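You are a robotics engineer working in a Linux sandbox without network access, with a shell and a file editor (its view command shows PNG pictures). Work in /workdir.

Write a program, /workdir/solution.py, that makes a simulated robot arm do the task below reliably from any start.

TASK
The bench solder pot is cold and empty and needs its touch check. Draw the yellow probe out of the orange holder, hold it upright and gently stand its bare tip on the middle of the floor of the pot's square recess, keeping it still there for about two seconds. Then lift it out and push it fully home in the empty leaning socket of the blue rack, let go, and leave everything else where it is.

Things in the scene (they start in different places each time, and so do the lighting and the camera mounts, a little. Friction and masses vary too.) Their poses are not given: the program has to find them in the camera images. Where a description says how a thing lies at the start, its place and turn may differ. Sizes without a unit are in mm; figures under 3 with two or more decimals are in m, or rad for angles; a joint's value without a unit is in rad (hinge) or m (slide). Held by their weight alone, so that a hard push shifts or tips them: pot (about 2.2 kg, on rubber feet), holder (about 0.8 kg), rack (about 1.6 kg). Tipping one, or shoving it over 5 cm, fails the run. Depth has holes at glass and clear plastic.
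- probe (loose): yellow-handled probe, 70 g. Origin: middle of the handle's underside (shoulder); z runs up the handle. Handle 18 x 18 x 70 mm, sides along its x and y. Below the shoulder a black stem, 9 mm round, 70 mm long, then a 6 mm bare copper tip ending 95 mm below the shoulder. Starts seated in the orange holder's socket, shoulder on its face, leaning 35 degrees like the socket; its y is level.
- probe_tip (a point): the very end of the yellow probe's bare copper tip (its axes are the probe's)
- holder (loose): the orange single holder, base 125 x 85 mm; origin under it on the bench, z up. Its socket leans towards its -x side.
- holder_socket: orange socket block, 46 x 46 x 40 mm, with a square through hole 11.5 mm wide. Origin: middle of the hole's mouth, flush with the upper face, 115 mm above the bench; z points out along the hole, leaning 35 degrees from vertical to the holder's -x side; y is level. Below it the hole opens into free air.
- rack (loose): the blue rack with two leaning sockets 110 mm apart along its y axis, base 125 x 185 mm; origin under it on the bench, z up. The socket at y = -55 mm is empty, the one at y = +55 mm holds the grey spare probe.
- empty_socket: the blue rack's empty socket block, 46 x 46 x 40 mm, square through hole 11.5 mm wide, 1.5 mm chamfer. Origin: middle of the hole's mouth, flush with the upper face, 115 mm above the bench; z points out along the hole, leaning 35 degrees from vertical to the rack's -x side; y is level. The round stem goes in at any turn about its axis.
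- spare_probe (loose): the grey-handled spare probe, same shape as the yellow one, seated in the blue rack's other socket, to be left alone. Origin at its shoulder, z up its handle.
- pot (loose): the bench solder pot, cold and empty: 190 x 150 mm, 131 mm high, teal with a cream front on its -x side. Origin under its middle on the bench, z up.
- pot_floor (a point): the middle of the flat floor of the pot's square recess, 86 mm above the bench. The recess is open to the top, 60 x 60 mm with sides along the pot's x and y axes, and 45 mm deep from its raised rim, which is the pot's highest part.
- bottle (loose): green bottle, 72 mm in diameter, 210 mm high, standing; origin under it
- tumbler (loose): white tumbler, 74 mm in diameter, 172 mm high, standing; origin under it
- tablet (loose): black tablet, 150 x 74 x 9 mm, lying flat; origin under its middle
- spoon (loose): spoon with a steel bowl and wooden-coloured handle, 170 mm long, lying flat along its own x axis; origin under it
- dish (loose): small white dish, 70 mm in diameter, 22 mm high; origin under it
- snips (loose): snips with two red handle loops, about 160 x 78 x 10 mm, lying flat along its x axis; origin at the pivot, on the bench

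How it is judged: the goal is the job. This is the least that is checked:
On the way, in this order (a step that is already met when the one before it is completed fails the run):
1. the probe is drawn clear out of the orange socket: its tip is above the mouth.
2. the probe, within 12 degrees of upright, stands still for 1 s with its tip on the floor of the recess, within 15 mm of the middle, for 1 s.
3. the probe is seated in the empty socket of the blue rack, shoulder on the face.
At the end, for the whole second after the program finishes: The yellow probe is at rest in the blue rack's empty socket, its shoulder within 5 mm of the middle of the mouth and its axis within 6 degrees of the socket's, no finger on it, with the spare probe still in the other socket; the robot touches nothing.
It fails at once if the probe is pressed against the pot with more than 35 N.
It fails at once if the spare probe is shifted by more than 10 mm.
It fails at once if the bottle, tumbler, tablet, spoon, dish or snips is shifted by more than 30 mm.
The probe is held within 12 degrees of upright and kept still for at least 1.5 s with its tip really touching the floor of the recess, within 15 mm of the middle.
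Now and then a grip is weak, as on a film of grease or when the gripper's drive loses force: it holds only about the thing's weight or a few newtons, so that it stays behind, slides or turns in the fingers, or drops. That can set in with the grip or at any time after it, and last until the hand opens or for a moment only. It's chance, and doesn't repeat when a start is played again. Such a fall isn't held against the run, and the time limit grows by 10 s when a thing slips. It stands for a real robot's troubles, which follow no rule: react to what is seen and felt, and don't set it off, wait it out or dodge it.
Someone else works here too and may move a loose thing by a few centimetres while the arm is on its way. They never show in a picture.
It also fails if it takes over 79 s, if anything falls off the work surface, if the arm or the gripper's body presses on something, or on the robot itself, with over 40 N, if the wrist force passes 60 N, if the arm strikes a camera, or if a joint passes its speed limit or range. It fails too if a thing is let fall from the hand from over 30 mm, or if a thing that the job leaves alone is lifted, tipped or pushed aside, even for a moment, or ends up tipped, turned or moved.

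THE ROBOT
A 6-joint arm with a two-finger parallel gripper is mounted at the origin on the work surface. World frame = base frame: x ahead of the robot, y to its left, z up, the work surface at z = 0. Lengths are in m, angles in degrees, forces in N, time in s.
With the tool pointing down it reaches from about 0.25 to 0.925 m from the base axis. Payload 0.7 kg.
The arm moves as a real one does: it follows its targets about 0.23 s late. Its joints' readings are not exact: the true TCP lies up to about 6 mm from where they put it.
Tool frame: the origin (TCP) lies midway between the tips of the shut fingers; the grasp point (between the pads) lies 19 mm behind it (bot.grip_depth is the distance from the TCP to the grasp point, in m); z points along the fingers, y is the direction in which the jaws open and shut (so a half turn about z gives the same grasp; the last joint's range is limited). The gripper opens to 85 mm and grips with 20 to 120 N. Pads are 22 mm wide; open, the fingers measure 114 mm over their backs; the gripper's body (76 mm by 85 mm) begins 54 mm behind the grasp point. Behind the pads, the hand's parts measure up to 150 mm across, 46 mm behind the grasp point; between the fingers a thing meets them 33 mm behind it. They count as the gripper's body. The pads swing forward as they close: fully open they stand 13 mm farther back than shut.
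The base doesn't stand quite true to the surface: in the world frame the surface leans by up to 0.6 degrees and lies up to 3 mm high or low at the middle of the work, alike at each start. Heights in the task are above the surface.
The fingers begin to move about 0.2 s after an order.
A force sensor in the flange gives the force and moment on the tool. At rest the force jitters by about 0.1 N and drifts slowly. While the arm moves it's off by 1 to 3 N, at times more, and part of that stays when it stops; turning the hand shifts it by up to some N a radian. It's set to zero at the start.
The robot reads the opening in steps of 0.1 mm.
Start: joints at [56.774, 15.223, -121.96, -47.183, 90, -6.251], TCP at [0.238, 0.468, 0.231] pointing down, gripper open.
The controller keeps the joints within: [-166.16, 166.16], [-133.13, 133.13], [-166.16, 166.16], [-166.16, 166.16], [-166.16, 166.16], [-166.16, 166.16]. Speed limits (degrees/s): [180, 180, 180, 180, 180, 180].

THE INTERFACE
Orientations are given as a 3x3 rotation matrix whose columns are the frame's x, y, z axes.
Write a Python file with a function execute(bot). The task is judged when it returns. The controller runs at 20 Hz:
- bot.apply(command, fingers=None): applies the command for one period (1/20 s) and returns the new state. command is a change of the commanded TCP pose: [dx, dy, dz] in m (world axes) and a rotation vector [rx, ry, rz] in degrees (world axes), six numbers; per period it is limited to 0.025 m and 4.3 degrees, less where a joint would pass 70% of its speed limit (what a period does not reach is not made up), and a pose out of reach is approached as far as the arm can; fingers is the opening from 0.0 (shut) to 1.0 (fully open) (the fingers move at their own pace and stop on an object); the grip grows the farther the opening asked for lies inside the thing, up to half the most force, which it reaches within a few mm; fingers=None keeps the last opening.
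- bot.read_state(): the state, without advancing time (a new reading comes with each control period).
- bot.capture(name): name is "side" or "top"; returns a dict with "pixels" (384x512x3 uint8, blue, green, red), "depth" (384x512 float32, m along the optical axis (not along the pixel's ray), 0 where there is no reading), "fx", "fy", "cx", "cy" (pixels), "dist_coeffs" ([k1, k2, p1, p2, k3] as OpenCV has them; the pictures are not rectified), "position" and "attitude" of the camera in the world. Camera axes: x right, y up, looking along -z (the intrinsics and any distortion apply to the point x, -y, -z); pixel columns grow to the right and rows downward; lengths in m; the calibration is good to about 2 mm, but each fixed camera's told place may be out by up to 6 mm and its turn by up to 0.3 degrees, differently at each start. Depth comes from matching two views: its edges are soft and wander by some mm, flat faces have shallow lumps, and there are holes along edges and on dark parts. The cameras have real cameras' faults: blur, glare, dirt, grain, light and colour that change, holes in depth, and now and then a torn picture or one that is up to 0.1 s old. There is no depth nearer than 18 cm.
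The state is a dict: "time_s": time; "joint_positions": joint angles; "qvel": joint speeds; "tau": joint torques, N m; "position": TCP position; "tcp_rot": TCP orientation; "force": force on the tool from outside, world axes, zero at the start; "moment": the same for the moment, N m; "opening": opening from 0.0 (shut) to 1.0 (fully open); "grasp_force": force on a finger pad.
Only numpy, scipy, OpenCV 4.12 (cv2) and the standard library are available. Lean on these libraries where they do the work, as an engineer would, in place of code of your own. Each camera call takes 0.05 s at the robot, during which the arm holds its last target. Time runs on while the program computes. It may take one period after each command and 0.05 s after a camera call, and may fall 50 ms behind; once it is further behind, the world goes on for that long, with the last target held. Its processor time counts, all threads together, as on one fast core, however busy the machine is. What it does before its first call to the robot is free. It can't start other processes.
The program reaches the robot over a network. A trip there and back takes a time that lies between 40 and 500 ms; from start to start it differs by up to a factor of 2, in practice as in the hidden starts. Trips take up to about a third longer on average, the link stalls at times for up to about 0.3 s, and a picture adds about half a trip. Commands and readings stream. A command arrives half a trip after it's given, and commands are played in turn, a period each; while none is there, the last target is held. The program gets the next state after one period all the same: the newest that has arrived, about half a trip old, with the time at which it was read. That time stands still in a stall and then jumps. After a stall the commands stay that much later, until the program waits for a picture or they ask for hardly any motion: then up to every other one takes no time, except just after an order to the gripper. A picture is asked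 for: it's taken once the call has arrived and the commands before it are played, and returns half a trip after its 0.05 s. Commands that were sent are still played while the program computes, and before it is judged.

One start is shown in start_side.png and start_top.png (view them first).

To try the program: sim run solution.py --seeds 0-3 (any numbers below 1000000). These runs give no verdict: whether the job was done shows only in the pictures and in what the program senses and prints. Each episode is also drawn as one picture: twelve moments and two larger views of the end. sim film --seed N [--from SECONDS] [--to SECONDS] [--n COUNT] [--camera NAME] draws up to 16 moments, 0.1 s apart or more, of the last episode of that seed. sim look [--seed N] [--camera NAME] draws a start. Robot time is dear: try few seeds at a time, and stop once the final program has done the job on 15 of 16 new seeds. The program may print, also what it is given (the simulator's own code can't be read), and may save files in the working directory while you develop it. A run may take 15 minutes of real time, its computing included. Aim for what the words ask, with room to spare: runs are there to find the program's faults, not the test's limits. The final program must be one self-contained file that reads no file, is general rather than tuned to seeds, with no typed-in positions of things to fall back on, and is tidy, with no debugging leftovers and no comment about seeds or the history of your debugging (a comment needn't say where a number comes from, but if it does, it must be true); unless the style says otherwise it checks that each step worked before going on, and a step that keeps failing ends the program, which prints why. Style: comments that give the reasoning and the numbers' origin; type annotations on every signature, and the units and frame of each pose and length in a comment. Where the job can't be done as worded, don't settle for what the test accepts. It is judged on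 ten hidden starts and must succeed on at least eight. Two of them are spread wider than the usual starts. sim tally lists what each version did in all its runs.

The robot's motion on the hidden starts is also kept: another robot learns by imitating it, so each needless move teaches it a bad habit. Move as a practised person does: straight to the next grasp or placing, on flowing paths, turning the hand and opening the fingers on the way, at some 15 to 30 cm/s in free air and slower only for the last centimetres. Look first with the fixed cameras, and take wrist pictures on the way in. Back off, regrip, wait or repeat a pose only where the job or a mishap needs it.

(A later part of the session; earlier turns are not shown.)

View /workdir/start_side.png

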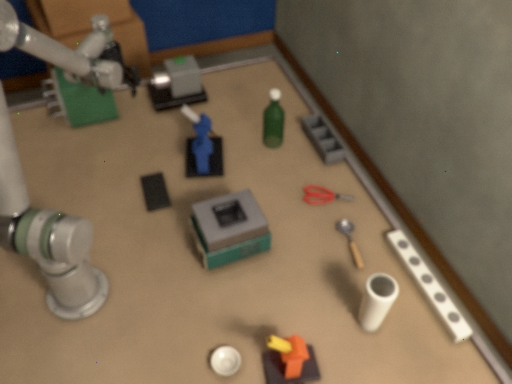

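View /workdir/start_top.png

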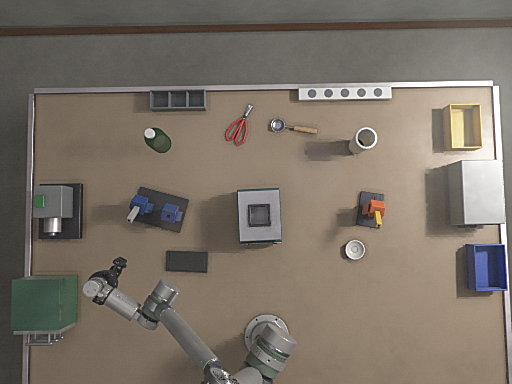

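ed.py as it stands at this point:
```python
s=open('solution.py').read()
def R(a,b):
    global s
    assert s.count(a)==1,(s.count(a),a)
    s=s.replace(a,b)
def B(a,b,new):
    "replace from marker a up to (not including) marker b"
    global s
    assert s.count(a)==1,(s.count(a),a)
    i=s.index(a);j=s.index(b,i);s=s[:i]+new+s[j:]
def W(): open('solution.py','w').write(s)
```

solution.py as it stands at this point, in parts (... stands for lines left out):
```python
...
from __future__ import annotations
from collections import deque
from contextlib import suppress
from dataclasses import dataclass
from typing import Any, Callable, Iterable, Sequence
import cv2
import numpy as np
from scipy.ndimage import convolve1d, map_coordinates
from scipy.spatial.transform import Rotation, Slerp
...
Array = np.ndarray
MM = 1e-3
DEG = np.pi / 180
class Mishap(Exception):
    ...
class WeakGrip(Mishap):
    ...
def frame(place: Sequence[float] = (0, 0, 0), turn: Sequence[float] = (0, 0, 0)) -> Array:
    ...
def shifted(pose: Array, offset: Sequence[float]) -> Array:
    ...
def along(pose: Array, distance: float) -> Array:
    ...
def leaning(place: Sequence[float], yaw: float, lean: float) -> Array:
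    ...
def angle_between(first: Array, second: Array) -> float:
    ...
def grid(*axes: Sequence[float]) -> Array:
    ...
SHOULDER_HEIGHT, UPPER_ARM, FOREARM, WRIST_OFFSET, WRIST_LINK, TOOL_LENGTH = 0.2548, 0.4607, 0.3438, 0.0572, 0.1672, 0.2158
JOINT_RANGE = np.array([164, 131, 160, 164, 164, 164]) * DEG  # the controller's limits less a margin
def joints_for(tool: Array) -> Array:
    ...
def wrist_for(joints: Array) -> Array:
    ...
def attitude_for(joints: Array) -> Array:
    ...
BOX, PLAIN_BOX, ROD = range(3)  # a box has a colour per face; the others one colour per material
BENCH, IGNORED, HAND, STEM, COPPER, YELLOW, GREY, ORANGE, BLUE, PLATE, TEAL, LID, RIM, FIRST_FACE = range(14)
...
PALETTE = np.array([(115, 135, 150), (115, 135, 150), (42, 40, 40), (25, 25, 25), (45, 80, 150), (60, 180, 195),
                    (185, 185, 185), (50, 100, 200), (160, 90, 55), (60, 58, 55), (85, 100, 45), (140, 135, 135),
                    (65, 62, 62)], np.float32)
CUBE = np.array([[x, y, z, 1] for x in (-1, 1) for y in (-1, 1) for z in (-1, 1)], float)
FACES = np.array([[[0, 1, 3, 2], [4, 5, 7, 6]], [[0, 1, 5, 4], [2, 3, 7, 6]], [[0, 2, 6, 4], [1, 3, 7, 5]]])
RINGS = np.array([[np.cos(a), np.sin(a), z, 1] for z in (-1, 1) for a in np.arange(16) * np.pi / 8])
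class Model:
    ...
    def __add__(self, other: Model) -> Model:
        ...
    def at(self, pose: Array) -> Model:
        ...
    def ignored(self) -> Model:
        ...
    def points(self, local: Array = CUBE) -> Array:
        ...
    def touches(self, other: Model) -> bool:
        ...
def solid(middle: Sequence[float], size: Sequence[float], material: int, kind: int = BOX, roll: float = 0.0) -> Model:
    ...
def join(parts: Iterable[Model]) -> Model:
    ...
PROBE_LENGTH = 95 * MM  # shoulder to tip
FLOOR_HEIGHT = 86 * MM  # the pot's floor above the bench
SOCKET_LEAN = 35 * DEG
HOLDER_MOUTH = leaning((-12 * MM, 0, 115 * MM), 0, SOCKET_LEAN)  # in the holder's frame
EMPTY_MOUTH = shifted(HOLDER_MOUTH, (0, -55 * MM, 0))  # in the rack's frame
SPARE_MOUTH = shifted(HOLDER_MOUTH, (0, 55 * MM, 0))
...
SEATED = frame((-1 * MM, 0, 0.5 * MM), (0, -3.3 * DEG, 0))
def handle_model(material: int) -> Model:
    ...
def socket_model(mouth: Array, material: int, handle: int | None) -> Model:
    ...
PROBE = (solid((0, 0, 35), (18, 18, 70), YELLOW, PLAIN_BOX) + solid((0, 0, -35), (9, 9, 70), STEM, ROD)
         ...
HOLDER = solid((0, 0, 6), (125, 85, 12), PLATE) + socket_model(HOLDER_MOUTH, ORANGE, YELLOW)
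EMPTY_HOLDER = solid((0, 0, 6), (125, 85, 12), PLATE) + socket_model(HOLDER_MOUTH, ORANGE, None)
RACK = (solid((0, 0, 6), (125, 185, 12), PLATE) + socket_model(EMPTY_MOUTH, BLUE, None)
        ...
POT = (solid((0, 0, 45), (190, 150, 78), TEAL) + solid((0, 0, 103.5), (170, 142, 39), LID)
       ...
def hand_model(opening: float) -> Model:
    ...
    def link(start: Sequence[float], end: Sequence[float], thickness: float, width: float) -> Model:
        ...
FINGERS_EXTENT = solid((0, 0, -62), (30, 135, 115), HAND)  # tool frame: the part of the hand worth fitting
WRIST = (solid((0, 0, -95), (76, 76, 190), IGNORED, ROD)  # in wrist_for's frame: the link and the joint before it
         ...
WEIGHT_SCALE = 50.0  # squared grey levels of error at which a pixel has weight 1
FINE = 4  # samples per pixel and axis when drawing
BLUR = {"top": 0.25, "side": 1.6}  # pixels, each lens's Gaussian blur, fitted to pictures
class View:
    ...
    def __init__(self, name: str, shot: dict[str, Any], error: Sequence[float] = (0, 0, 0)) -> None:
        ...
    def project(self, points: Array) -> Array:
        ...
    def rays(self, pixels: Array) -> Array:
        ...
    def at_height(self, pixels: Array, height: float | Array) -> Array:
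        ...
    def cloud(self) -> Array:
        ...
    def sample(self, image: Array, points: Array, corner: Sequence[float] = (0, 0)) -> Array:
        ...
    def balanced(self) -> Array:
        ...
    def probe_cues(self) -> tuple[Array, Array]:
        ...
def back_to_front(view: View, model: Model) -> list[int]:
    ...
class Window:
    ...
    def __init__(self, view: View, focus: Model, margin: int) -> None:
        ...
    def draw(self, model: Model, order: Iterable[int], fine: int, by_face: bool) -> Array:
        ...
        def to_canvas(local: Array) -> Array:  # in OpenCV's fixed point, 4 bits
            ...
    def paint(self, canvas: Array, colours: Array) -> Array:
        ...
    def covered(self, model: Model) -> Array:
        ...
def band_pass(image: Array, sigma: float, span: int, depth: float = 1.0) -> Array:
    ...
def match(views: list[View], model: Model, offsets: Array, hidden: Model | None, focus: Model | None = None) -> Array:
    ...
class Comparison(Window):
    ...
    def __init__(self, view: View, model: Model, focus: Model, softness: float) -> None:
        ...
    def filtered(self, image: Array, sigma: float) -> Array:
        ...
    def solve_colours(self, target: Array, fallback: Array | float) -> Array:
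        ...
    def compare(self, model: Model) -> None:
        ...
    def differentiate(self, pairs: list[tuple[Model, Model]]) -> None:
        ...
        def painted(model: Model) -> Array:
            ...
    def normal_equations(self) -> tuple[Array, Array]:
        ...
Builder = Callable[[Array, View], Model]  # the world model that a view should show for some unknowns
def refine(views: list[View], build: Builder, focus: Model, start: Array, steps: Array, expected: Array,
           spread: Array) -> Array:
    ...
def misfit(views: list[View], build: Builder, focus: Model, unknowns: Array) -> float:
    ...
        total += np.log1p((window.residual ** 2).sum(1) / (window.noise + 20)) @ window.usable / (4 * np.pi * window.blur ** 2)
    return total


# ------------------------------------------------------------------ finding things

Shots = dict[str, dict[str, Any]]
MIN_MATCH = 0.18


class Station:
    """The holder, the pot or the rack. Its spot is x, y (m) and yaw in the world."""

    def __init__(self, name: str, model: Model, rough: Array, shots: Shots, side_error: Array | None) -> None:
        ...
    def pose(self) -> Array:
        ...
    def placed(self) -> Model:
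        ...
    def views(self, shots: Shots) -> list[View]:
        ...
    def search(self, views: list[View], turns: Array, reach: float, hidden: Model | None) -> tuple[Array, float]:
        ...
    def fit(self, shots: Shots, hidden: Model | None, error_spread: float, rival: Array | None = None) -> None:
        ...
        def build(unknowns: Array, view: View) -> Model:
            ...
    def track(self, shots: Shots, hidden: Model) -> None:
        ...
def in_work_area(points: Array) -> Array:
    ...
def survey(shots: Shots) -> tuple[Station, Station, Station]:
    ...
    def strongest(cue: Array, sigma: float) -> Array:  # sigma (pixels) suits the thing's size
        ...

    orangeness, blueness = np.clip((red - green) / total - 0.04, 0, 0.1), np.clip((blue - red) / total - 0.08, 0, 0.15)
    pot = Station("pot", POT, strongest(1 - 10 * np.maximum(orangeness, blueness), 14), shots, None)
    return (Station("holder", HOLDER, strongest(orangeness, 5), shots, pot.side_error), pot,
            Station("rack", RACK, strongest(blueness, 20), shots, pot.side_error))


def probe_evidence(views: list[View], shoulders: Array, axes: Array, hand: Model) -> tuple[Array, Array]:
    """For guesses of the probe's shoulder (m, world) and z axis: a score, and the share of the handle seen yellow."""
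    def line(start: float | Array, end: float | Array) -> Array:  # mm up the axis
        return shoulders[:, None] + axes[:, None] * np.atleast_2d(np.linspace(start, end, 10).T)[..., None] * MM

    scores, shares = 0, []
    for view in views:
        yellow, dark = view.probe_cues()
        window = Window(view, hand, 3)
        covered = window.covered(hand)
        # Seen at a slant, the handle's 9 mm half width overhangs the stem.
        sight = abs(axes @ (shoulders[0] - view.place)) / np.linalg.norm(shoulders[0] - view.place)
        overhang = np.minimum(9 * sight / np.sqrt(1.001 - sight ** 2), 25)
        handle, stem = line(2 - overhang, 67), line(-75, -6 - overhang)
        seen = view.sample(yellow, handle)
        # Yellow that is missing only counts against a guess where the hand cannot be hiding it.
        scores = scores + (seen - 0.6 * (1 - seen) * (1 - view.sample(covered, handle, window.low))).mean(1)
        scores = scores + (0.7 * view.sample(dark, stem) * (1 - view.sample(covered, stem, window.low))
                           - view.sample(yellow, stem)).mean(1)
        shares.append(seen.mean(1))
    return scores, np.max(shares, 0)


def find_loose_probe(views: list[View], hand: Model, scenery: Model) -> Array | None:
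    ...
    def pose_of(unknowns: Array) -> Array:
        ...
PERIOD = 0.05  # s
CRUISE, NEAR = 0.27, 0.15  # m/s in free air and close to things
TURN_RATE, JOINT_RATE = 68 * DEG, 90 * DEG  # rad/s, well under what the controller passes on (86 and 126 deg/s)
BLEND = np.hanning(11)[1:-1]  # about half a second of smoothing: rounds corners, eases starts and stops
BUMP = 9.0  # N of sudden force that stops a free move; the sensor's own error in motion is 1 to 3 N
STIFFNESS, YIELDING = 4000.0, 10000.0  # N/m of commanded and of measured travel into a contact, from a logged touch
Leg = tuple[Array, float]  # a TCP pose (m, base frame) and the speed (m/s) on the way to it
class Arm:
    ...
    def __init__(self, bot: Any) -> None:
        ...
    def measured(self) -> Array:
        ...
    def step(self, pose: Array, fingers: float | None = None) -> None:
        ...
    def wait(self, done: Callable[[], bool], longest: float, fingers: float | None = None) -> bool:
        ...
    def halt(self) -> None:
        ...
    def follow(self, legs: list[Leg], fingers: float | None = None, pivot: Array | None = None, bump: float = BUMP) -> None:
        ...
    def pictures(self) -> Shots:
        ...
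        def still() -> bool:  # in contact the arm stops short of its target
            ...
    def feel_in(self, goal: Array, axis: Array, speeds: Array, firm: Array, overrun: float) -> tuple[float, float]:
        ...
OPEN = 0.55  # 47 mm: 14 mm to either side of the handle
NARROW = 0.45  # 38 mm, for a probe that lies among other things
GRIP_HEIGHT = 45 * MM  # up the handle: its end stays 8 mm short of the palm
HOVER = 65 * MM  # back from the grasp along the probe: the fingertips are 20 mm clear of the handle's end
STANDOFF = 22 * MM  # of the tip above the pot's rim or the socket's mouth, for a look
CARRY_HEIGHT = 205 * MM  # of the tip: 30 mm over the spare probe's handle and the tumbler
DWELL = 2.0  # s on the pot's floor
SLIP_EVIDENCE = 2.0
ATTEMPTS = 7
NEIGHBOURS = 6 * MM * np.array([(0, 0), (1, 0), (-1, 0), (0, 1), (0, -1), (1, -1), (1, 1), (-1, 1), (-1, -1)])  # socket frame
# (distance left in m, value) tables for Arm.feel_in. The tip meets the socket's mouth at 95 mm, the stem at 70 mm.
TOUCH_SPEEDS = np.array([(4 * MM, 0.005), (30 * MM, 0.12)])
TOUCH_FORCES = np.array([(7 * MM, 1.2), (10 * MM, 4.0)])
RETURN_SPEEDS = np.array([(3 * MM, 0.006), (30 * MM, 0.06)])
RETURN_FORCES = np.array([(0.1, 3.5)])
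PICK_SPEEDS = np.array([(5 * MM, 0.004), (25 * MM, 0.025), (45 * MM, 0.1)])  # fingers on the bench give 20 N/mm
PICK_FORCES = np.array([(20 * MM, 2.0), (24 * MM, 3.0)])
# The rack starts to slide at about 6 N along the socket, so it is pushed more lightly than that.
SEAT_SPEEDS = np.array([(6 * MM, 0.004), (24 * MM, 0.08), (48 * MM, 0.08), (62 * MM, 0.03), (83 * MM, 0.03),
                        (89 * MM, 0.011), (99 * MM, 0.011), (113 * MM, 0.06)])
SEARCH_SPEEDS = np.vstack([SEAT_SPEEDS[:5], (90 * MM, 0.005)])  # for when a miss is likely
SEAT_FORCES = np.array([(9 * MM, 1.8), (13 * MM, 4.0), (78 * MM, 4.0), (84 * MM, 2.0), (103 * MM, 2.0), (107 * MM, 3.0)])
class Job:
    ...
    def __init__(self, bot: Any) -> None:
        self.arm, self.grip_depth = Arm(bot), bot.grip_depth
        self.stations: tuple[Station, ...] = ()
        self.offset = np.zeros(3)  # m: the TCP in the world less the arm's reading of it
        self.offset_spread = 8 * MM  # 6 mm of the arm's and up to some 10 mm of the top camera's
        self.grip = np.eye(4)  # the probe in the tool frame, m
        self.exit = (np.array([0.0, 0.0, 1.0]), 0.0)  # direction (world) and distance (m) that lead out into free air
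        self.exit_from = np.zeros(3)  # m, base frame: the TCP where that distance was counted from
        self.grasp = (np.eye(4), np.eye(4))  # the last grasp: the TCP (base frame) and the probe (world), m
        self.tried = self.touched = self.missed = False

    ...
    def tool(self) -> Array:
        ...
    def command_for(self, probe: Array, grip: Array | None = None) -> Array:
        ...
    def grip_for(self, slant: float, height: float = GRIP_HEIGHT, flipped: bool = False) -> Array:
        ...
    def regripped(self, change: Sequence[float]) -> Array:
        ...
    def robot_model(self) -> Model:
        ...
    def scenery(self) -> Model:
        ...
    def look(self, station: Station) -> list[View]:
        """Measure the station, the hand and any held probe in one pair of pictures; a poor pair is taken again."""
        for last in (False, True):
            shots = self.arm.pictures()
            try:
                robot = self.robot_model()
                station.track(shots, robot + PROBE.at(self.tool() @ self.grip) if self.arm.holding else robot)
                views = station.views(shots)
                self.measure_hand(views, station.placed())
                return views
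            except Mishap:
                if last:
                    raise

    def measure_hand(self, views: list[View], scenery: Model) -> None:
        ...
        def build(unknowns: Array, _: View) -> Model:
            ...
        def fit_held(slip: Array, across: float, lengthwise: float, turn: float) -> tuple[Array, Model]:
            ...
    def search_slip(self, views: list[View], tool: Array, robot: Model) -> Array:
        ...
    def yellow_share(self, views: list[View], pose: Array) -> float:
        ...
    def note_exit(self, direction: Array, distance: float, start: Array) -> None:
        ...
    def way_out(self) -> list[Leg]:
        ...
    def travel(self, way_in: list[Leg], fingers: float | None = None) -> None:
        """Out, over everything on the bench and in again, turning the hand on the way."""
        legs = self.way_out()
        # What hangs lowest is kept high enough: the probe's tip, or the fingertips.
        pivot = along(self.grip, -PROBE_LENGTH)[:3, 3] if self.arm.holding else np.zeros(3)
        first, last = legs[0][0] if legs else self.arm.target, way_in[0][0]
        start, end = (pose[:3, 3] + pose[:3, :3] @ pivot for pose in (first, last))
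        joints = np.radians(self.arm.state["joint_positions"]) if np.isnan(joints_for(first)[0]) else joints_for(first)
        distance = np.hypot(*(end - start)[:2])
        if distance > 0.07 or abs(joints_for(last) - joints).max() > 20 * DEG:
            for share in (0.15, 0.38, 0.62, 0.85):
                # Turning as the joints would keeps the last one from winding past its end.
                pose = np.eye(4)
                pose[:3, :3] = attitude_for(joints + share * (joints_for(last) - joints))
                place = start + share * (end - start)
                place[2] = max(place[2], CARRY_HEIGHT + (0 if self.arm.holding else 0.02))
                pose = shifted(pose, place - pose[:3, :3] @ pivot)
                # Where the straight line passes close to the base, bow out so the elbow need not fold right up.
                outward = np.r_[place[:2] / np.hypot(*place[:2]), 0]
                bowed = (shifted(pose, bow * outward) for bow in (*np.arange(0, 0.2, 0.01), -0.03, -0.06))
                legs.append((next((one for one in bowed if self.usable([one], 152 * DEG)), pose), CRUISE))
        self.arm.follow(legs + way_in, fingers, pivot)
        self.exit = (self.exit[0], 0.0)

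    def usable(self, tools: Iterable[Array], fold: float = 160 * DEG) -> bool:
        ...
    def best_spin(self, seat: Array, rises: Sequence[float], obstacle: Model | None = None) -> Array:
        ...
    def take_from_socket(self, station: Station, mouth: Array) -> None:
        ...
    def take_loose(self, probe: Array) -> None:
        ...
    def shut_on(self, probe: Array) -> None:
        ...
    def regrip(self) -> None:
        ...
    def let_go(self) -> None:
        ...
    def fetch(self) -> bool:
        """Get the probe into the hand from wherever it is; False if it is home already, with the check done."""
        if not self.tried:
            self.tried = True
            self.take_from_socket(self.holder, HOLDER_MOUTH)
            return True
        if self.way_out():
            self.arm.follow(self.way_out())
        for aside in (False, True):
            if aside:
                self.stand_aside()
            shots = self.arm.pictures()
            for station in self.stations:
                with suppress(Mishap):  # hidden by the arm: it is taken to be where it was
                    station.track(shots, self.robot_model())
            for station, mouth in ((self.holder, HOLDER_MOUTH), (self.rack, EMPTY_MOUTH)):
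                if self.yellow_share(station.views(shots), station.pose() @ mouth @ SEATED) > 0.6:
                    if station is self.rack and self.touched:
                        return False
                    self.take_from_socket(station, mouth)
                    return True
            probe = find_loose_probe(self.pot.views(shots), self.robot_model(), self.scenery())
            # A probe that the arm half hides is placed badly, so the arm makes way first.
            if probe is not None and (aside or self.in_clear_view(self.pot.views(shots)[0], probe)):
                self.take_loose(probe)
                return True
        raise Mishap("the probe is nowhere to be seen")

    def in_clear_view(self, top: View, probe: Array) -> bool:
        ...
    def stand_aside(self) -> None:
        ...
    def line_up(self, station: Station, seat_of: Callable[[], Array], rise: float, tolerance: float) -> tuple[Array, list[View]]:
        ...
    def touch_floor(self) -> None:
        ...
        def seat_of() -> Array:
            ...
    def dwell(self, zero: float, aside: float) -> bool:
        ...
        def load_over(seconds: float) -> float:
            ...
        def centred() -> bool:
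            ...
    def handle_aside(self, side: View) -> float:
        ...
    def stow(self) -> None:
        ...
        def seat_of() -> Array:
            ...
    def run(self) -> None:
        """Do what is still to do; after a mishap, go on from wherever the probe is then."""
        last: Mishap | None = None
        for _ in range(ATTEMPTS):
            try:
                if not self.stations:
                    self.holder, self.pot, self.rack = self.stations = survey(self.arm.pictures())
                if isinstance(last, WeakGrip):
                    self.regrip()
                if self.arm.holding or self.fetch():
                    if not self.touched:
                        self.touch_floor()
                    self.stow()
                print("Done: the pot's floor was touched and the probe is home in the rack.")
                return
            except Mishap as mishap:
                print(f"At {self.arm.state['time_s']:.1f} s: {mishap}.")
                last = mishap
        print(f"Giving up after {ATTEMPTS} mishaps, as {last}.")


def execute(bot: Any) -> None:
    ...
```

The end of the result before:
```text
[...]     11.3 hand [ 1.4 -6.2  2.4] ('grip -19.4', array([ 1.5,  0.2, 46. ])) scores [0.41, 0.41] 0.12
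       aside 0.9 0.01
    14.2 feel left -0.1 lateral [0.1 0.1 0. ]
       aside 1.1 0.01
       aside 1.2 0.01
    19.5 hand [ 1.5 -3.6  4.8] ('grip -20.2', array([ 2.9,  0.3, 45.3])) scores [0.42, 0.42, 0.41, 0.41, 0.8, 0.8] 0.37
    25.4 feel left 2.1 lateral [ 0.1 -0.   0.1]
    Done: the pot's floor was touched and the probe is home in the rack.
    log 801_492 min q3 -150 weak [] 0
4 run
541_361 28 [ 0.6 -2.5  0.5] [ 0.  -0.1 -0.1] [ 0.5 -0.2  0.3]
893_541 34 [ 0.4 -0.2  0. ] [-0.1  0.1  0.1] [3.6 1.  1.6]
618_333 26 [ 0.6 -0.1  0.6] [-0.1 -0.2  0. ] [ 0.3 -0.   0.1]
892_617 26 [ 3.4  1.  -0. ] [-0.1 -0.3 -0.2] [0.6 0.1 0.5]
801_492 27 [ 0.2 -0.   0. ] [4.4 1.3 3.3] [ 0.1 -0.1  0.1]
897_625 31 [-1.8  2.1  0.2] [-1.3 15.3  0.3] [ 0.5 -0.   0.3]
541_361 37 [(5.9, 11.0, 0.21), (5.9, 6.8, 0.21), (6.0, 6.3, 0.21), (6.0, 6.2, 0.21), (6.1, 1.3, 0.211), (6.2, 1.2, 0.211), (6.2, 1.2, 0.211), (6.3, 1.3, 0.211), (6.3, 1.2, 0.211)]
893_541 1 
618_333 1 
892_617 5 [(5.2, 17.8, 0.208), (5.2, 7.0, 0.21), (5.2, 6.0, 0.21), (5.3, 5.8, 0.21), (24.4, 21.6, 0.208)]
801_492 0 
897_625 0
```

```bash
cd /workdir; cat > tall.py <<'E'
import sys,glob,os,pickle
from solution import *
np.set_printoptions(precision=0,suppress=True,linewidth=200)
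for f in sorted(glob.glob('data/r[0-9]*.pkl')):
    sh=pickle.load(open(f,'rb'))['shots'][0][0];top=View('top',sh['top']);C=top.cloud();S=survey(sh)
    m=in_work_area(C)&(C[...,2]>.15)&(C[...,2]<.23)
    for s in S:m&=np.linalg.norm(C[...,:2]-s.spot[:2],axis=2)>.1
    n,l,st,_=cv2.connectedComponentsWithStats(cv2.dilate(m.astype(np.uint8),np.ones((5,5))))
    print(f[6:13],*[s.spot*[1e3,1e3,57.3] for s in S],'|',*[(np.r_[C[k][:,:2].mean(0),C[k][:,2].max()]*1e3).round().tolist()+[int(k.sum())] for i in range(1,n) for k in [(l==i)&m] if C[k][:,0].mean()>.36])
E
OMP_NUM_THREADS=1 python3 tall.py
```

```text
541_361 [549. 173.  13.] [522. -60.  -9.] [ 404. -276.   -9.] | [755.0, -366.0, 152.0, 1] [708.0, -313.0, 164.0, 22] [670.0, 311.0, 216.0, 49]
573_457 [427. 335.  -3.] [451. 125.  15.] [ 573. -278.    2.] | [737.0, -307.0, 160.0, 5] [691.0, -270.0, 169.0, 33] [637.0, 358.0, 225.0, 56]
584_326 [549. 405. -17.] [603. -14.  -0.] [ 596. -271.   10.] | [724.0, 375.0, 209.0, 63]
618_333 [ 494. -164.   13.] [583.  59.   5.] [445. 305. -18.] | [719.0, 300.0, 215.0, 67] [669.0, -301.0, 152.0, 3]
643_376 [ 512. -364.  -15.] [604.  23. -16.] [415. 369.   1.] | [696.0, 357.0, 214.0, 60] [699.0, -317.0, 154.0, 3]
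647_496 [ 544. -269.   14.] [614.  56.   9.] [413. 326.  -6.] | [732.0, 353.0, 213.0, 55]
673_575 [514. 181.  -4.] [ 615. -114.  -14.] [ 515. -391.    9.] | [697.0, -286.0, 155.0, 10] [664.0, 344.0, 220.0, 70]
682_230 [468. 359.  14.] [598. -95.  -5.] [ 549. -349.    8.] | [650.0, 310.0, 211.0, 70]
688_627 [588. 369. -18.] [470.  17. -14.] [ 633. -246.  -14.] | [734.0, 312.0, 220.0, 66] [754.0, -407.0, 151.0, 2] [713.0, -369.0, 163.0, 29] [723.0, -423.0, 151.0, 3]
748_350 [404. 273.   9.] [672. -25. -17.] [ 519. -186.  -20.] | [702.0, -281.0, 160.0, 17] [684.0, 346.0, 214.0, 67]
769_522 [470. 411. -16.] [540.  21. -12.] [ 486. -218.    2.] | [729.0, 334.0, 218.0, 68]
780_283 [ 505. -307.    3.] [655. 124. -15.] [541. 365.  10.] | [737.0, 372.0, 225.0, 78] [643.0, -343.0, 156.0, 6]
801_492 [ 576. -186.   11.] [499.  -7.  -6.] [463. 220. -10.] | [745.0, 357.0, 206.0, 70]
818_459 [436. 298. -13.] [502.   9.   3.] [ 560. -343.    1.] | [720.0, 355.0, 213.0, 62] [669.0, -322.0, 162.0, 21]
885_452 [412. 237. -17.] [684.  50.  12.] [ 412. -358.   18.] | [694.0, 359.0, 217.0, 58] [663.0, -369.0, 165.0, 11]
892_617 [441. 391.   4.] [467.  35.   5.] [ 494. -201.  -19.] | [743.0, 377.0, 208.0, 57]
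893_541 [ 548. -241.   -5.] [533. -59.  10.] [503. 176. -10.] | [657.0, 301.0, 216.0, 67] [672.0, -379.0, 151.0, 1] [633.0, -330.0, 160.0, 12]
897_625 [ 381. -371.   19.] [ 557. -111.    1.] [443. 276.  -9.] | [737.0, -380.0, 154.0, 6] [685.0, 369.0, 215.0, 71] [692.0, -343.0, 160.0, 14]
909_380 [ 546. -273.    1.] [556. -45. -15.] [524. 217.  -2.] | [676.0, 375.0, 205.0, 44]
916_429 [ 547. -294.    1.] [648. -17.  15.] [582. 237.  -2.] | [702.0, -353.0, 151.0, 1] [673.0, 393.0, 217.0, 52] [668.0, -304.0, 168.0, 17]
941_360 [ 404. -360.   13.] [511. -46.  -9.] [621. 216.   3.] | [728.0, 380.0, 208.0, 72]
944_315 [ 612. -163.   -7.] [497.  70.  -4.] [524. 345.  14.] | [697.0, 320.0, 218.0, 66] [702.0, -314.0, 155.0, 8]
953_573 [ 583. -333.    2.] [611. -72.   8.] [488. 268. -17.] | [722.0, 342.0, 212.0, 49]
```

```bash
cd /workdir; python3 - <<'E'
from ed import *
R("def probe_evidence(",'''def tall_things(shots: Shots) -> Array:
    """World points (m) on things that reach up to the usual carrying height, such as the bottle's cap."""
    top = View("top", shots["top"])
    cloud = top.cloud()
    heights = np.where(top.shot["depth"] > 0, cloud[..., 2], 0).astype(np.float32)
    # Opening removes stray pixels; what has something much higher beside it is the edge of the arm.
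    solid_top = cv2.morphologyEx(heights, cv2.MORPH_OPEN, np.ones((3, 3)))
    return cloud[in_work_area(cloud) & (solid_top > 0.19) & (cv2.dilate(heights, np.ones((15, 15))) < 0.245)]


def probe_evidence(''')
R("""        if distance > 0.07 or abs(joints_for(last) - joints).max() > 20 * DEG:
""","""        if distance > 0.07 or abs(joints_for(last) - joints).max() > 20 * DEG:
            beside = np.linalg.norm(self.tall[:, None, :2] - np.linspace(start, end, 30)[:, :2], axis=2).min(1) < 0.07
            height = max(CARRY_HEIGHT + (0 if self.arm.holding else 0.02), self.tall[beside, 2].max(initial=0) + 0.03)
""")
R("max(place[2], CARRY_HEIGHT + (0 if self.arm.holding else 0.02))","max(place[2], height)")
R("""                    self.holder, self.pot, self.rack = self.stations = survey(self.arm.pictures())
""","""                    shots = self.arm.pictures()
                    self.holder, self.pot, self.rack = self.stations = survey(shots)
                    self.tall = tall_things(shots)
""")
R("        self.offset = np.zeros(3)","        self.tall = np.zeros((0, 3))  # m, world\n        self.offset = np.zeros(3)")
R("MIN_MATCH = 0.18","MIN_MATCH = 0.14  # things in view match by 0.3 or more")
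R("RETURN_SPEEDS = np.array([(3 * MM, 0.006), (30 * MM, 0.06)])","RETURN_SPEEDS = np.array([(8 * MM, 0.007), (35 * MM, 0.06)])")
W()
E
python3 - <<'E'
import glob,pickle
from solution import *
for f in sorted(glob.glob('data/r[0-9]*.pkl')):
    T=tall_things(pickle.load(open(f,'rb'))['shots'][0][0]);print(len(T),T.min(0).round(2),T.max(0).round(2),end=' ; ') if len(T) else print('none')
E
sed -n '500,$p' solution.py
```

```text
30 [0.66 0.3  0.19] [0.68 0.32 0.22] ; 51 [0.62 0.35 0.19] [0.65 0.37 0.23] ; 43 [0.71 0.36 0.19] [0.73 0.38 0.21] ; 54 [0.71 0.28 0.19] [0.73 0.31 0.21] ; 53 [0.68 0.34 0.19] [0.71 0.37 0.21] ; 47 [0.72 0.34 0.19] [0.74 0.37 0.21] ; 60 [0.65 0.33 0.19] [0.67 0.36 0.22] ; 60 [0.63 0.3  0.19] [0.66 0.32 0.21] ; 58 [0.72 0.3  0.19] [0.75 0.33 0.22] ; 49 [0.67 0.33 0.2 ] [0.69 0.35 0.21] ; 63 [0.71 0.32 0.19] [0.74 0.35 0.22] ; 72 [0.72 0.36 0.19] [0.75 0.39 0.23] ; 46 [0.73 0.34 0.19] [0.75 0.37 0.21] ; 44 [0.7  0.34 0.19] [0.73 0.36 0.21] ; 42 [0.68 0.35 0.2 ] [0.7  0.37 0.22] ; 37 [0.73 0.36 0.19] [0.75 0.38 0.21] ; 58 [0.64 0.29 0.19] [0.67 0.32 0.22] ; 60 [0.67 0.36 0.2 ] [0.7  0.38 0.22] ; 30 [0.66 0.36 0.19] [0.68 0.38 0.21] ; 49 [0.66 0.38 0.19] [0.69 0.4  0.22] ; 54 [0.71 0.36 0.19] [0.74 0.39 0.21] ; 53 [0.68 0.3  0.19] [0.71 0.33 0.22] ; 35 [0.71 0.33 0.19] [0.73 0.35 0.21] ;         return leaning((*self.spot[:2], 0), self.spot[2], 0)

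    def placed(self) -> Model:
        return self.model.at(self.pose())

    def views(self, shots: Shots) -> list[View]:
        """The top and side views, corrected to agree with each other at this station."""
        return [View("top", shots["top"]), View("side", shots["side"], self.side_error)]

    def search(self, views: list[View], turns: Array, reach: float, hidden: Model | None) -> tuple[Array, float]:
        """The best spot among turns and shifts (up to reach, m) of the present one, and its match."""
        offsets = grid(*[np.arange(-reach, reach + MM, 2.5 * MM)] * 2, (0,))
        scores = np.array([match(views, self.model.at(self.pose() @ frame(turn=(0, 0, turn))), offsets, hidden)
                           for turn in turns])
        turn, offset = np.unravel_index(scores.argmax(), scores.shape)
        return self.spot + (*offsets[offset, :2], turns[turn]), float(scores.max())

    def fit(self, shots: Shots, hidden: Model | None, error_spread: float, rival: Array | None = None) -> None:
        """Refine the spot, or a rival spot if that fits better, and the side error to within error_spread (m)."""
        def build(unknowns: Array, view: View) -> Model:
            place = unknowns[:2] + (unknowns[3:] if view.name == "side" else 0)
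            model = self.model.at(leaning((*place, 0), unknowns[2], 0))
            return model if hidden is None else model + hidden.ignored()

        views = self.views(shots)
        starts = [np.r_[spot, 0, 0] for spot in (self.spot, rival) if spot is not None]
        outlines = [self.model.at(leaning((*start[:2], 0), start[2], 0)) for start in starts]
        steps = np.array([1.5 * MM, 1.5 * MM, DEG, 1.5 * MM, 1.5 * MM])
        spread = np.array([0.02, 0.02, 10 * DEG, error_spread, error_spread])
        fits = [refine(views, build, outline, start, steps, start, spread) for start, outline in zip(starts, outlines)]
        found = fits[0] if rival is None else min(fits, key=lambda fit: misfit(views, build, join(outlines), fit))
        self.spot, self.side_error = found[:3], self.side_error + (*found[3:], 0)

    def track(self, shots: Shots, hidden: Model) -> None:
        """Find it again, as someone may have moved it by a few centimetres; hidden is what may cover it."""
        before, rival = self.spot, None
        _, score = self.search(self.views(shots), np.array([0.0]), 70 * MM, hidden)
        if score > 1.15 * self.search(self.views(shots), np.array([0.0]), 5 * MM, hidden)[1] or score < MIN_MATCH:
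            rival, score = self.search(self.views(shots), np.arange(-16, 17, 8) * DEG, 70 * MM, hidden)
        if score < MIN_MATCH:
            raise Mishap(f"the {self.name} cannot be seen")
        self.fit(shots, hidden, 0.1 * MM, rival)
        if np.hypot(*(self.spot - before)[:2]) < 1.5 * MM and abs(self.spot[2] - before[2]) < 1.5 * DEG:
            self.spot = before  # unmoved, and the earlier view of it was clearer


def in_work_area(points: Array) -> Array:
    """Whether world points (m) lie in front of the robot, in its reach and inside the bench's row of fixtures."""
    return (points[..., 0] > 0.15) & (np.hypot(points[..., 0], points[..., 1]) < 0.92) & (abs(points[..., 1]) < 0.65)


def survey(shots: Shots) -> tuple[Station, Station, Station]:
    """Find the holder, pot and rack: among the raised things, the most orange, the broadest and the most blue."""
    top = View("top", shots["top"])
    cloud = top.cloud()
    raised = in_work_area(cloud) & (cloud[..., 2] > 0.06) & (cloud[..., 2] < 0.16)
    blue, green, red = cv2.split(top.balanced())
    total = blue + green + red + 0.3

    def strongest(cue: Array, sigma: float) -> Array:  # sigma (pixels) suits the thing's size
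        peak = cv2.minMaxLoc(cv2.GaussianBlur((raised * cue).astype(np.float32), (0, 0), sigma))[3]
        return top.at_height(np.array(peak), 0.11)

    orangeness, blueness = np.clip((red - green) / total - 0.04, 0, 0.1), np.clip((blue - red) / total - 0.08, 0, 0.15)
    pot = Station("pot", POT, strongest(1 - 10 * np.maximum(orangeness, blueness), 14), shots, None)
    return (Station("holder", HOLDER, strongest(orangeness, 5), shots, pot.side_error), pot,
            Station("rack", RACK, strongest(blueness, 20), shots, pot.side_error))


def tall_things(shots: Shots) -> Array:
    """World points (m) on things that reach up to the usual carrying height, such as the bottle's cap."""
    top = View("top", shots["top"])
    cloud = top.cloud()
    heights = np.where(top.shot["depth"] > 0, cloud[..., 2], 0).astype(np.float32)
    # Opening removes stray pixels; what has something much higher beside it is the edge of the arm.
    solid_top = cv2.morphologyEx(heights, cv2.MORPH_OPEN, np.ones((3, 3)))
    return cloud[in_work_area(cloud) & (solid_top > 0.19) & (cv2.dilate(heights, np.ones((15, 15))) < 0.245)]


def probe_evidence(views: list[View], shoulders: Array, axes: Array, hand: Model) -> tuple[Array, Array]:
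    """For guesses of the probe's shoulder (m, world) and z axis: a score, and the share of the handle seen yellow."""
    def line(start: float | Array, end: float | Array) -> Array:  # mm up the axis
        return shoulders[:, None] + axes[:, None] * np.atleast_2d(np.linspace(start, end, 10).T)[..., None] * MM

    scores, shares = 0, []
    for view in views:
        yellow, dark = view.probe_cues()
        window = Window(view, hand, 3)
        covered = window.covered(hand)
        # Seen at a slant, the handle's 9 mm half width overhangs the stem.
        sight = abs(axes @ (shoulders[0] - view.place)) / np.linalg.norm(shoulders[0] - view.place)
        overhang = np.minimum(9 * sight / np.sqrt(1.001 - sight ** 2), 25)
        handle, stem = line(2 - overhang, 67), line(-75, -6 - overhang)
        seen = view.sample(yellow, handle)
        # Yellow that is missing only counts against a guess where the hand cannot be hiding it.
        scores = scores + (seen - 0.6 * (1 - seen) * (1 - view.sample(covered, handle, window.low))).mean(1)
        scores = scores + (0.7 * view.sample(dark, stem) * (1 - view.sample(covered, stem, window.low))
                           - view.sample(yellow, stem)).mean(1)
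        shares.append(seen.mean(1))
    return scores, np.max(shares, 0)


def find_loose_probe(views: list[View], hand: Model, scenery: Model) -> Array | None:
    """World pose (m) of a probe that has been dropped, with its y level; None if no yellow is in sight."""
    top = views[0]
    pixels = np.dstack(np.indices(top.pixels.shape[:2])[::-1])
    yellow = top.probe_cues()[0] * in_work_area(top.at_height(pixels, 0))
    _, strength, _, peak = cv2.minMaxLoc(cv2.GaussianBlur(yellow, (0, 0), 3))
    if strength < 0.4:
        return None
    blob = (yellow > 0.5) & (np.linalg.norm(pixels - peak, axis=2) < 24)
    heights = top.cloud()[blob & (top.shot["depth"] > 0), 2]
    rough_height = float(np.median(heights)) if len(heights) else 0.1
    guesses = grid(np.arange(9, 200, 6) * MM, np.arange(0, 360, 8) * DEG, np.array([20, 35, 50, 65, 78, 90, 100]) * DEG)
    height, yaw, lean = guesses.T
    middles = top.at_height(pixels[blob].mean(0), height[:, None])
    axes = np.c_[-np.sin(lean) * np.cos(yaw), -np.sin(lean) * np.sin(yaw), np.cos(lean)]
    scores, _ = probe_evidence(views, middles - 35 * MM * axes, axes, hand)
    # Depth is too soft for so thin a thing, but it tells the bench from the pot's top. Lying flat is likeliest.
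    scores -= 3 * abs(height - rough_height) + 0.1 * abs(lean - np.pi / 2) + (height - 0.13 * axes[:, 2] < 0)
    best = int(scores.argmax())

    def pose_of(unknowns: Array) -> Array:
        return along(leaning(unknowns[:3], *unknowns[3:]), -35 * MM)

    start = np.r_[middles[best], yaw[best], lean[best]]
    found = refine(views, lambda unknowns, _: PROBE.at(pose_of(unknowns)) + scenery + hand.ignored(), PROBE.at(pose_of(start)),
                   start, np.r_[[1.5 * MM] * 3, 1.5 * DEG, 1.5 * DEG], start, np.r_[[5 * MM] * 3, 8 * DEG, 5 * DEG])
    return pose_of(found)


# ------------------------------------------------------------------ moving

PERIOD = 0.05  # s
CRUISE, NEAR = 0.27, 0.15  # m/s in free air and close to things
TURN_RATE, JOINT_RATE = 68 * DEG, 90 * DEG  # rad/s, well under what the controller passes on (86 and 126 deg/s)
BLEND = np.hanning(11)[1:-1]  # about half a second of smoothing: rounds corners, eases starts and stops
BUMP = 9.0  # N of sudden force that stops a free move; the sensor's own error in motion is 1 to 3 N
STIFFNESS, YIELDING = 4000.0, 10000.0  # N/m of commanded and of measured travel into a contact, from a logged touch
Leg = tuple[Array, float]  # a TCP pose (m, base frame) and the speed (m/s) on the way to it


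class Arm:
    """Streams poses to the robot. All poses here are of the TCP, in the base frame as the arm reads it, in m."""

    def __init__(self, bot: Any) -> None:
        self.bot, self.state = bot, bot.read_state()
        self.target = self.measured()
        self.holding = self.pressing = False
        self.unloaded = self.feeble = 0  # periods in a row with no force on the pads, and with little
        self.grasped_at: Array | None = None  # the TCP's place at the grasp, while it is still close to there

    def measured(self) -> Array:
        pose = frame(self.state["position"])
        pose[:3, :3] = self.state["tcp_rot"]
        return pose

    def step(self, pose: Array, fingers: float | None = None) -> None:
        """One control period towards a pose."""
        turn = Rotation.from_matrix(pose[:3, :3] @ self.target[:3, :3].T).as_rotvec(degrees=True)
        self.state = self.bot.apply(np.r_[pose[:3, 3] - self.target[:3, 3], turn], fingers)
        self.target = pose.copy()
        # The handle reads an opening of 0.2. A weak drive may not shut on nothing, but its pads then feel nothing.
        self.unloaded = self.unloaded + 1 if self.holding and self.state["grasp_force"] < 0.1 else 0
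        if self.holding and (self.state["opening"] < 0.12 or self.unloaded > 6):
            self.holding = False
            raise Mishap("the probe has left the fingers")
        self.feeble = self.feeble + 1 if self.holding and self.state["grasp_force"] < 25 else 0  # 60 N is usual
        if self.grasped_at is not None and np.linalg.norm(self.state["position"] - self.grasped_at) > 55 * MM:
            self.grasped_at = None
        if self.feeble > 4 and self.grasped_at is not None:
            self.grasped_at = None
            raise WeakGrip("the grip has gone weak")

    def wait(self, done: Callable[[], bool], longest: float, fingers: float | None = None) -> bool:
        """Hold still until done, for longest seconds at most; says whether it is done."""
        for _ in range(round(longest / PERIOD)):
            self.step(self.target, fingers)
            if done():
                return True
        return False

    def halt(self) -> None:
        """Take the target back to where the arm is, which drops the force that its lag would still build up."""
        self.step(shifted(self.target, np.clip(self.state["position"] - self.target[:3, 3], -0.014, 0.014)))

    def follow(self, legs: list[Leg], fingers: float | None = None, pivot: Array | None = None, bump: float = BUMP) -> None:
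        """One flowing move through the legs, cut short by a sudden force of more than bump (N).

        pivot (m, tool frame) is the point that travels in straight lines.
        """
        pivot = np.zeros(3) if pivot is None else pivot
        poses = np.array([self.target] + [pose for pose, _ in legs])
        places, turns = poses[:, :3, 3] + poses[:, :3, :3] @ pivot, Rotation.from_matrix(poses[:, :3, :3])
        joints = np.array([joints_for(pose) for pose in poses])
        durations = np.fmax.reduce([np.linalg.norm(np.diff(places, axis=0), axis=1) / [speed for _, speed in legs],
                                    np.linalg.norm(np.diff(poses[:, :3, 3], axis=0), axis=1) / (1.15 * CRUISE),
                                    (turns[1:] * turns[:-1].inv()).magnitude() / TURN_RATE,
                                    abs(np.diff(joints, axis=0)).max(1) / JOINT_RATE, np.full(len(legs), 1e-3)])
        knots, pad = np.r_[0, np.cumsum(durations)], len(BLEND) // 2
        times = np.clip(np.arange(1 - pad, np.ceil(knots[-1] / PERIOD) + pad + 1) * PERIOD, 0, knots[-1])
        quaternions = Slerp(knots, turns)(times).as_quat()
        quaternions[1:] *= np.cumprod(np.sign((quaternions[1:] * quaternions[:-1]).sum(1)))[:, None]
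        track = np.c_[np.transpose([np.interp(times, knots, axis) for axis in places.T]), quaternions]
        track = convolve1d(track, BLEND / BLEND.sum(), axis=0, mode="nearest")
        path = np.tile(np.eye(4), (len(track), 1, 1))
        path[:, :3, :3] = Rotation.from_quat(track[:, 3:]).as_matrix()
        path[:, :3, 3] = track[:, :3] - path[:, :3, :3] @ pivot
        if np.isnan([joints_for(pose) for pose in path[pad:]]).any():
            raise Mishap("the path leaves the joints' range")
        usual = np.array(self.state["force"])
        releasing, self.pressing = 16 * self.pressing, False  # periods in which a contact may be letting go
        for tick, pose in enumerate(path):
            self.step(pose, fingers)
            if np.linalg.norm(self.state["force"] - usual) > bump + 15 * (tick < releasing):
                for _ in range(3):
                    self.halt()
                self.pressing = True
                raise Mishap("bumped into something")
            # This follows the sensor's drift as the hand turns.
            usual += (0.3 if tick < releasing else 0.08) * (self.state["force"] - usual)

    def pictures(self) -> Shots:
        """Both cameras' pictures, taken once the arm has all but stopped."""
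        def still() -> bool:  # in contact the arm stops short of its target
            gap = np.linalg.norm(self.state["position"] - self.target[:3, 3])
            return gap < 1.6 * MM or (gap < 5 * MM and abs(self.state["qvel"]).max() < 0.2)

        if not self.wait(still, 1.5):
            self.target = self.measured()  # the controller did not pass a command on in full
< truncated lines 231-484 >
... seats = [station.pose() @ mouth @ SEATED, self.rack.pose() @ EMPTY_MOUTH]
        for slant in np.arange(10, 56, 5) * DEG:
            grip = self.grip_for(slant)
            if self.usable((self.command_for(along(seat, rise), grip) for seat in seats for rise in (0, 0.08, 0.16)), 151 * DEG):
                break
        self.travel([(self.command_for(along(seats[0], HOVER + 0.035), grip), CRUISE),
                     (self.command_for(along(seats[0], HOVER), grip), NEAR)], OPEN)
        views = self.look(station)
        probe = station.pose() @ mouth @ SEATED
        if self.yellow_share(views, probe) < 0.4:
            raise Mishap(f"the probe is not in the {station.name}")
        goal, back = self.command_for(probe, grip), probe[:3, 2]
        self.note_exit(back, HOVER, goal)
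        # The hand lines up before the fingertips pass the handle's end.
        level = max((self.arm.target[:3, 3] - goal[:3, 3]) @ back - 0.01, HOVER - 0.01)
        self.arm.follow([(shifted(goal, level * back), NEAR), (shifted(goal, 0.012 * back), 0.12), (goal, 0.06)], bump=5.0)
        self.shut_on(probe)
        self.note_exit(probe[:3, 2], PROBE_LENGTH + 0.03, self.arm.target)

    def take_loose(self, probe: Array) -> None:
        """Grasp a dropped probe, with the hand slanted towards its handle's end so that it can be stood up again."""
        arm, up = self.arm, np.array([0.0, 0.0, 1.0])
        lean = angle_between(probe[:3, 2], up)
        # The hand's tilt from upright, and where it grips the handle, the most convenient first.
        for height, tilt, flipped in grid(np.array([32, 52, 15]) * MM, np.array([35, 20, 45, 5, -10]) * DEG, (0, 1)):
            tool = probe @ np.linalg.inv(self.grip_for(max(lean - tilt, 10 * DEG), height, bool(flipped)))
            # The pads' lower corners go down to the level of the handle's underside, and no further.
            corner = tool[2, 3] - 11 * MM * abs(tool[2, 0])
            if lean > 70 * DEG:
                tool = shifted(tool, (along(probe, height)[2, 3] - 9 * MM - corner) * up)
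            stops = [shifted(tool, rise * up) for rise in (0.12, 0.06, 0.035, 0.015)]
            if (self.usable((shifted(stop, -self.offset) for stop in stops + [tool]), 158 * DEG)
                    and not any(hand_model(NARROW).at(stop).touches(self.scenery()) for stop in stops)):
                break
        else:
            raise Mishap("the dropped probe lies where the hand cannot get at it")
        self.travel([(shifted(stops[0], -self.offset), CRUISE), (shifted(stops[1], -self.offset), NEAR)], NARROW)
        self.measure_hand(self.pot.views(arm.pictures()), self.scenery() + PROBE.at(probe))
        goal = shifted(tool, -self.offset)
        self.note_exit(up, max(0.1, 0.17 - along(probe, -PROBE_LENGTH)[2, 3]), goal)
        if arm.feel_in(goal, up, PICK_SPEEDS, PICK_FORCES, -1 * MM)[0] > 0:
            # The fingertips met the bench; they need room to swing forward as they shut.
            arm.follow([(shifted(arm.measured(), 2 * MM * up), NEAR)])
        self.shut_on(probe)

    def shut_on(self, probe: Array) -> None:
        """Shut the fingers on the handle of a probe at a world pose (m), and check that they hold it."""
        arm = self.arm
        if not arm.wait(lambda: arm.state["grasp_force"] > 40, 1.2, 0.0) and arm.state["opening"] > 0.17:
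            arm.wait(lambda: arm.state["opening"] > 0.3, 1.0, 0.35)  # the drive is weak: open and shut anew
            arm.wait(lambda: arm.state["grasp_force"] > 40, 1.2, 0.0)
        if not 0.17 < arm.state["opening"] < 0.26:
            self.let_go()
            raise Mishap("the fingers did not close on the handle")
        self.grip = np.linalg.inv(self.tool()) @ probe
        arm.holding = arm.pressing = True
        arm.grasped_at, self.grasp = np.array(arm.state["position"]), (arm.target, probe)

    def regrip(self) -> None:
        """Set the probe back where it was grasped, then open and shut the fingers anew."""
        arm, (goal, probe) = self.arm, self.grasp
        for _ in range(3):
            arm.halt()
        left, _ = arm.feel_in(goal, self.exit[0], RETURN_SPEEDS, RETURN_FORCES, -1.5 * MM)
        self.let_go()
        if left > 4 * MM:  # it had slid out of the fingers by as much
            arm.follow([(goal, 0.06)], bump=5.0)
        self.shut_on(probe)
        self.grip[1, 3] = 0.0  # the pads centre it

    def let_go(self) -> None:
        self.arm.holding = False
        self.arm.wait(lambda: self.arm.state["opening"] > 0.4, 1.5, OPEN)

    def fetch(self) -> bool:
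        """Get the probe into the hand from wherever it is; False if it is home already, with the check done."""
        if not self.tried:
            self.tried = True
            self.take_from_socket(self.holder, HOLDER_MOUTH)
            return True
        if self.way_out():
            self.arm.follow(self.way_out())
        for aside in (False, True):
            if aside:
                self.stand_aside()
            shots = self.arm.pictures()
            for station in self.stations:
                with suppress(Mishap):  # hidden by the arm: it is taken to be where it was
                    station.track(shots, self.robot_model())
            for station, mouth in ((self.holder, HOLDER_MOUTH), (self.rack, EMPTY_MOUTH)):
                if self.yellow_share(station.views(shots), station.pose() @ mouth @ SEATED) > 0.6:
                    if station is self.rack and self.touched:
                        return False
                    self.take_from_socket(station, mouth)
                    return True
            probe = find_loose_probe(self.pot.views(shots), self.robot_model(), self.scenery())
            # A probe that the arm half hides is placed badly, so the arm makes way first.
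            if probe is not None and (aside or self.in_clear_view(self.pot.views(shots)[0], probe)):
                self.take_loose(probe)
                return True
        raise Mishap("the probe is nowhere to be seen")

    def in_clear_view(self, top: View, probe: Array) -> bool:
        """Whether the top camera's depth shows nothing over a probe at this pose."""
        line = probe[:3, 3] + np.outer(np.linspace(-0.11, 0.085, 20), probe[:3, 2])
        heights = np.where(top.shot["depth"] > 0, top.cloud()[..., 2], 0)
        return bool(top.sample(heights, line).max() < 0.2)

    def stand_aside(self) -> None:
        """Draw the hand back towards the base, out of the cameras' way."""
        place = self.arm.target[:3, 3]
        heading = np.arctan2(place[1], place[0]) + 35 * DEG
        pose = frame((0.40 * np.cos(heading), 0.40 * np.sin(heading), 0.30), (0, 0, heading)) @ frame(turn=(np.pi, 0, 0))
        self.travel([(pose, CRUISE)])

    # ---- the touch

    def line_up(self, station: Station, seat_of: Callable[[], Array], rise: float, tolerance: float) -> tuple[Array, list[View]]:
        """Bring the probe to a rise (m) above its seat and measure it there, until its axis is within tolerance."""
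        for attempt in range(3):
            seat = seat_of()
            way_in = [(self.command_for(along(seat, rise)), NEAR)]
            self.travel(way_in if attempt else [(self.command_for(along(seat, rise + 0.033)), CRUISE)] + way_in)
            views = self.look(station)
            seat = seat_of()
            error = np.linalg.inv(seat) @ self.tool() @ self.grip
            turn = Rotation.from_matrix(error[:3, :3]).magnitude()
            # Small errors are taken out on the way in; large ones need a move of their own and a new look.
            if turn < tolerance and np.hypot(*along(error, -PROBE_LENGTH)[:2, 3]) < 0.012 and error[2, 3] > rise - 0.012:
                return seat, views
        raise Mishap("the probe keeps shifting in the fingers")

    def touch_floor(self) -> None:
        """Stand the tip on the middle of the pot's floor for DWELL seconds."""
        arm, up = self.arm, np.array([0.0, 0.0, 1.0])
        yaw = (self.holder.spot[2] + self.rack.spot[2]) / 2  # any will do; this one is on the way
        rise = 45 * MM + STANDOFF

        def seat_of() -> Array:
            return self.best_spin(leaning((*self.pot.spot[:2], FLOOR_HEIGHT + PROBE_LENGTH), yaw, 0), (0, rise + 0.045))

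        seat, views = self.line_up(self.pot, seat_of, rise, 8 * DEG)
        aside = self.handle_aside(views[1])
        for _ in range(3):
            goal = self.command_for(seat)
            self.note_exit(up, rise + 0.01, goal)
            left, zero = arm.feel_in(goal, up, TOUCH_SPEEDS, TOUCH_FORCES, 15 * MM)
            if abs(left) > 16 * MM:
                raise Mishap("the tip did not meet the pot's floor where it should be")
            centred = self.dwell(zero, aside)
            # The floor tells more exactly than the pictures how far the tip sticks out.
            self.grip = along(self.grip, -0.7 * left)
            if centred:
                self.touched = True
                return
            seat = seat_of()  # the pot was moved: hop across its floor to the middle
            arm.follow([(shifted(arm.target, 15 * MM * up), 0.08), (self.command_for(along(seat, 18 * MM)), 0.08)])
        raise Mishap("the pot keeps moving")

    def dwell(self, zero: float, aside: float) -> bool:
        """Keep still with a light load on the tip; False if the tip turns out not to be in the middle.

        zero (N, the vertical force) and aside (m, from handle_aside) are the readings in free air.
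        """
        arm = self.arm

        def load_over(seconds: float) -> float:
            readings = []
            for _ in range(max(round(seconds / PERIOD), 4)):
                arm.step(arm.target)
                readings.append(arm.state["force"][2] - zero)
            return float(np.mean(readings[-4:]))

        def centred() -> bool:
            shots, probe = arm.pictures(), self.tool() @ self.grip
            self.pot.track(shots, self.robot_model() + PROBE.at(probe))
            # In the recess the black stem does not show, but a turn of 10 degrees moves the shoulder by 6 mm.
            if np.isfinite(aside) and not abs(self.handle_aside(self.pot.views(shots)[1]) - aside) < 6 * MM:
                raise Mishap("the probe has turned in the fingers")
            return bool(np.hypot(*(along(probe, -PROBE_LENGTH)[:2, 3] - self.pot.spot[:2])) < 6 * MM)

        for attempt in range(5):
            load = load_over(0.6 if attempt else 0.3)  # a correction takes half a second to show
            # A weak grip cannot press much harder than the probe weighs (0.7 N), so later less will do.
            if (1.5 if attempt < 2 else 0.6) < load < 12:
                until = arm.state["time_s"] + DWELL - 0.2
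                for spare in (0.8, 0.0):  # one look early, and one late
                    if not centred():
                        return False
                    load = min(load, load_over(until - spare - arm.state["time_s"]))
                if load > 0.5:
                    return True
            arm.step(shifted(arm.target, (0, 0, (load - np.clip(load, 3.5, 9)) / STIFFNESS)))
        raise Mishap("the tip does not stay on the pot's floor")

    def handle_aside(self, side: View) -> float:
        """How far (m, across the side view) the yellow below the fingers lies from where the grip would have it."""
        probe = self.tool() @ self.grip
        middle, pixels = side.project(along(probe, 8 * MM)[:3, 3]), np.dstack(np.indices(side.pixels.shape[:2])[::-1])
        down = side.project(along(probe, -2 * MM)[:3, 3]) - middle
        scale = 10 * MM / np.linalg.norm(down)  # m per pixel along the probe; about 0.7 of that across it
        across, below = np.moveaxis((pixels - middle) @ np.array([[down[1], down[0]], [-down[0], down[1]]]), -1, 0) * scale ** 2 / (10 * MM)
        yellow = side.probe_cues()[0] * (abs(across) < 0.045) * (abs(below) < 0.022)
        return 0.7 * float((yellow * across).sum() / yellow.sum()) if yellow.sum() > 5 else np.nan

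    # ---- putting it away

    def stow(self) -> None:
        """Push the probe home in the rack's empty socket, let go and see that it is there."""
        arm, rise = self.arm, PROBE_LENGTH + STANDOFF

        def seat_of() -> Array:
            return self.best_spin(self.rack.pose() @ EMPTY_MOUTH, (0, 0.08, rise + 0.033), self.rack.placed())

        seat, _ = self.line_up(self.rack, seat_of, rise, 4 * DEG)
        axis = seat[:3, 2]
        self.note_exit(axis, rise + 0.01, self.command_for(seat))
        # A first miss calls for a new look; after that the hole is felt for on a grid that its chamfer spans.
        for aside in NEIGHBOURS if self.missed else NEIGHBOURS[:1]:
            goal = self.command_for(seat @ frame((*aside, 0)))
            if aside.any():
                arm.follow([(shifted(arm.target, 4 * MM * axis), 0.02), (shifted(goal, (left + 3.5 * MM) * axis), 0.03)])
                arm.wait(lambda: False, 0.2)  # the sensor's zero is taken with the tip off the face
            left, _ = arm.feel_in(goal, axis, SEARCH_SPEEDS if aside.any() else SEAT_SPEEDS, SEAT_FORCES, 16 * MM)
            if left < 85 * MM:
                break
        if left > 12 * MM:
            self.missed = True
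            raise Mishap("the probe stuck short of home")
        # A weak grip slides along the seated handle without ever pressing firmly; then the pictures decide.
        if left == -np.inf and self.yellow_share(self.rack.views(arm.pictures()), seat) < 0.2:
            raise Mishap("the socket's face was not felt")
        self.let_go()
        self.note_exit(axis, HOVER, arm.target)
        arm.follow(self.way_out())
        # The hand may still hide much of the handle.
        if self.yellow_share(self.rack.views(arm.pictures()), self.rack.pose() @ EMPTY_MOUTH @ SEATED) < 0.3:
            raise Mishap("the probe is not seen in the rack")

    def run(self) -> None:
        """Do what is still to do; after a mishap, go on from wherever the probe is then."""
        last: Mishap | None = None
        for _ in range(ATTEMPTS):
            try:
                if not self.stations:
                    shots = self.arm.pictures()
                    self.holder, self.pot, self.rack = self.stations = survey(shots)
                    self.tall = tall_things(shots)
                if isinstance(last, WeakGrip):
                    self.regrip()
                if self.arm.holding or self.fetch():
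                    if not self.touched:
                        self.touch_floor()
                    self.stow()
                print("Done: the pot's floor was touched and the probe is home in the rack.")
                return
            except Mishap as mishap:
                print(f"At {self.arm.state['time_s']:.1f} s: {mishap}.")
                last = mishap
        print(f"Giving up after {ATTEMPTS} mishaps, as {last}.")


def execute(bot: Any) -> None:
    Job(bot).run()
```

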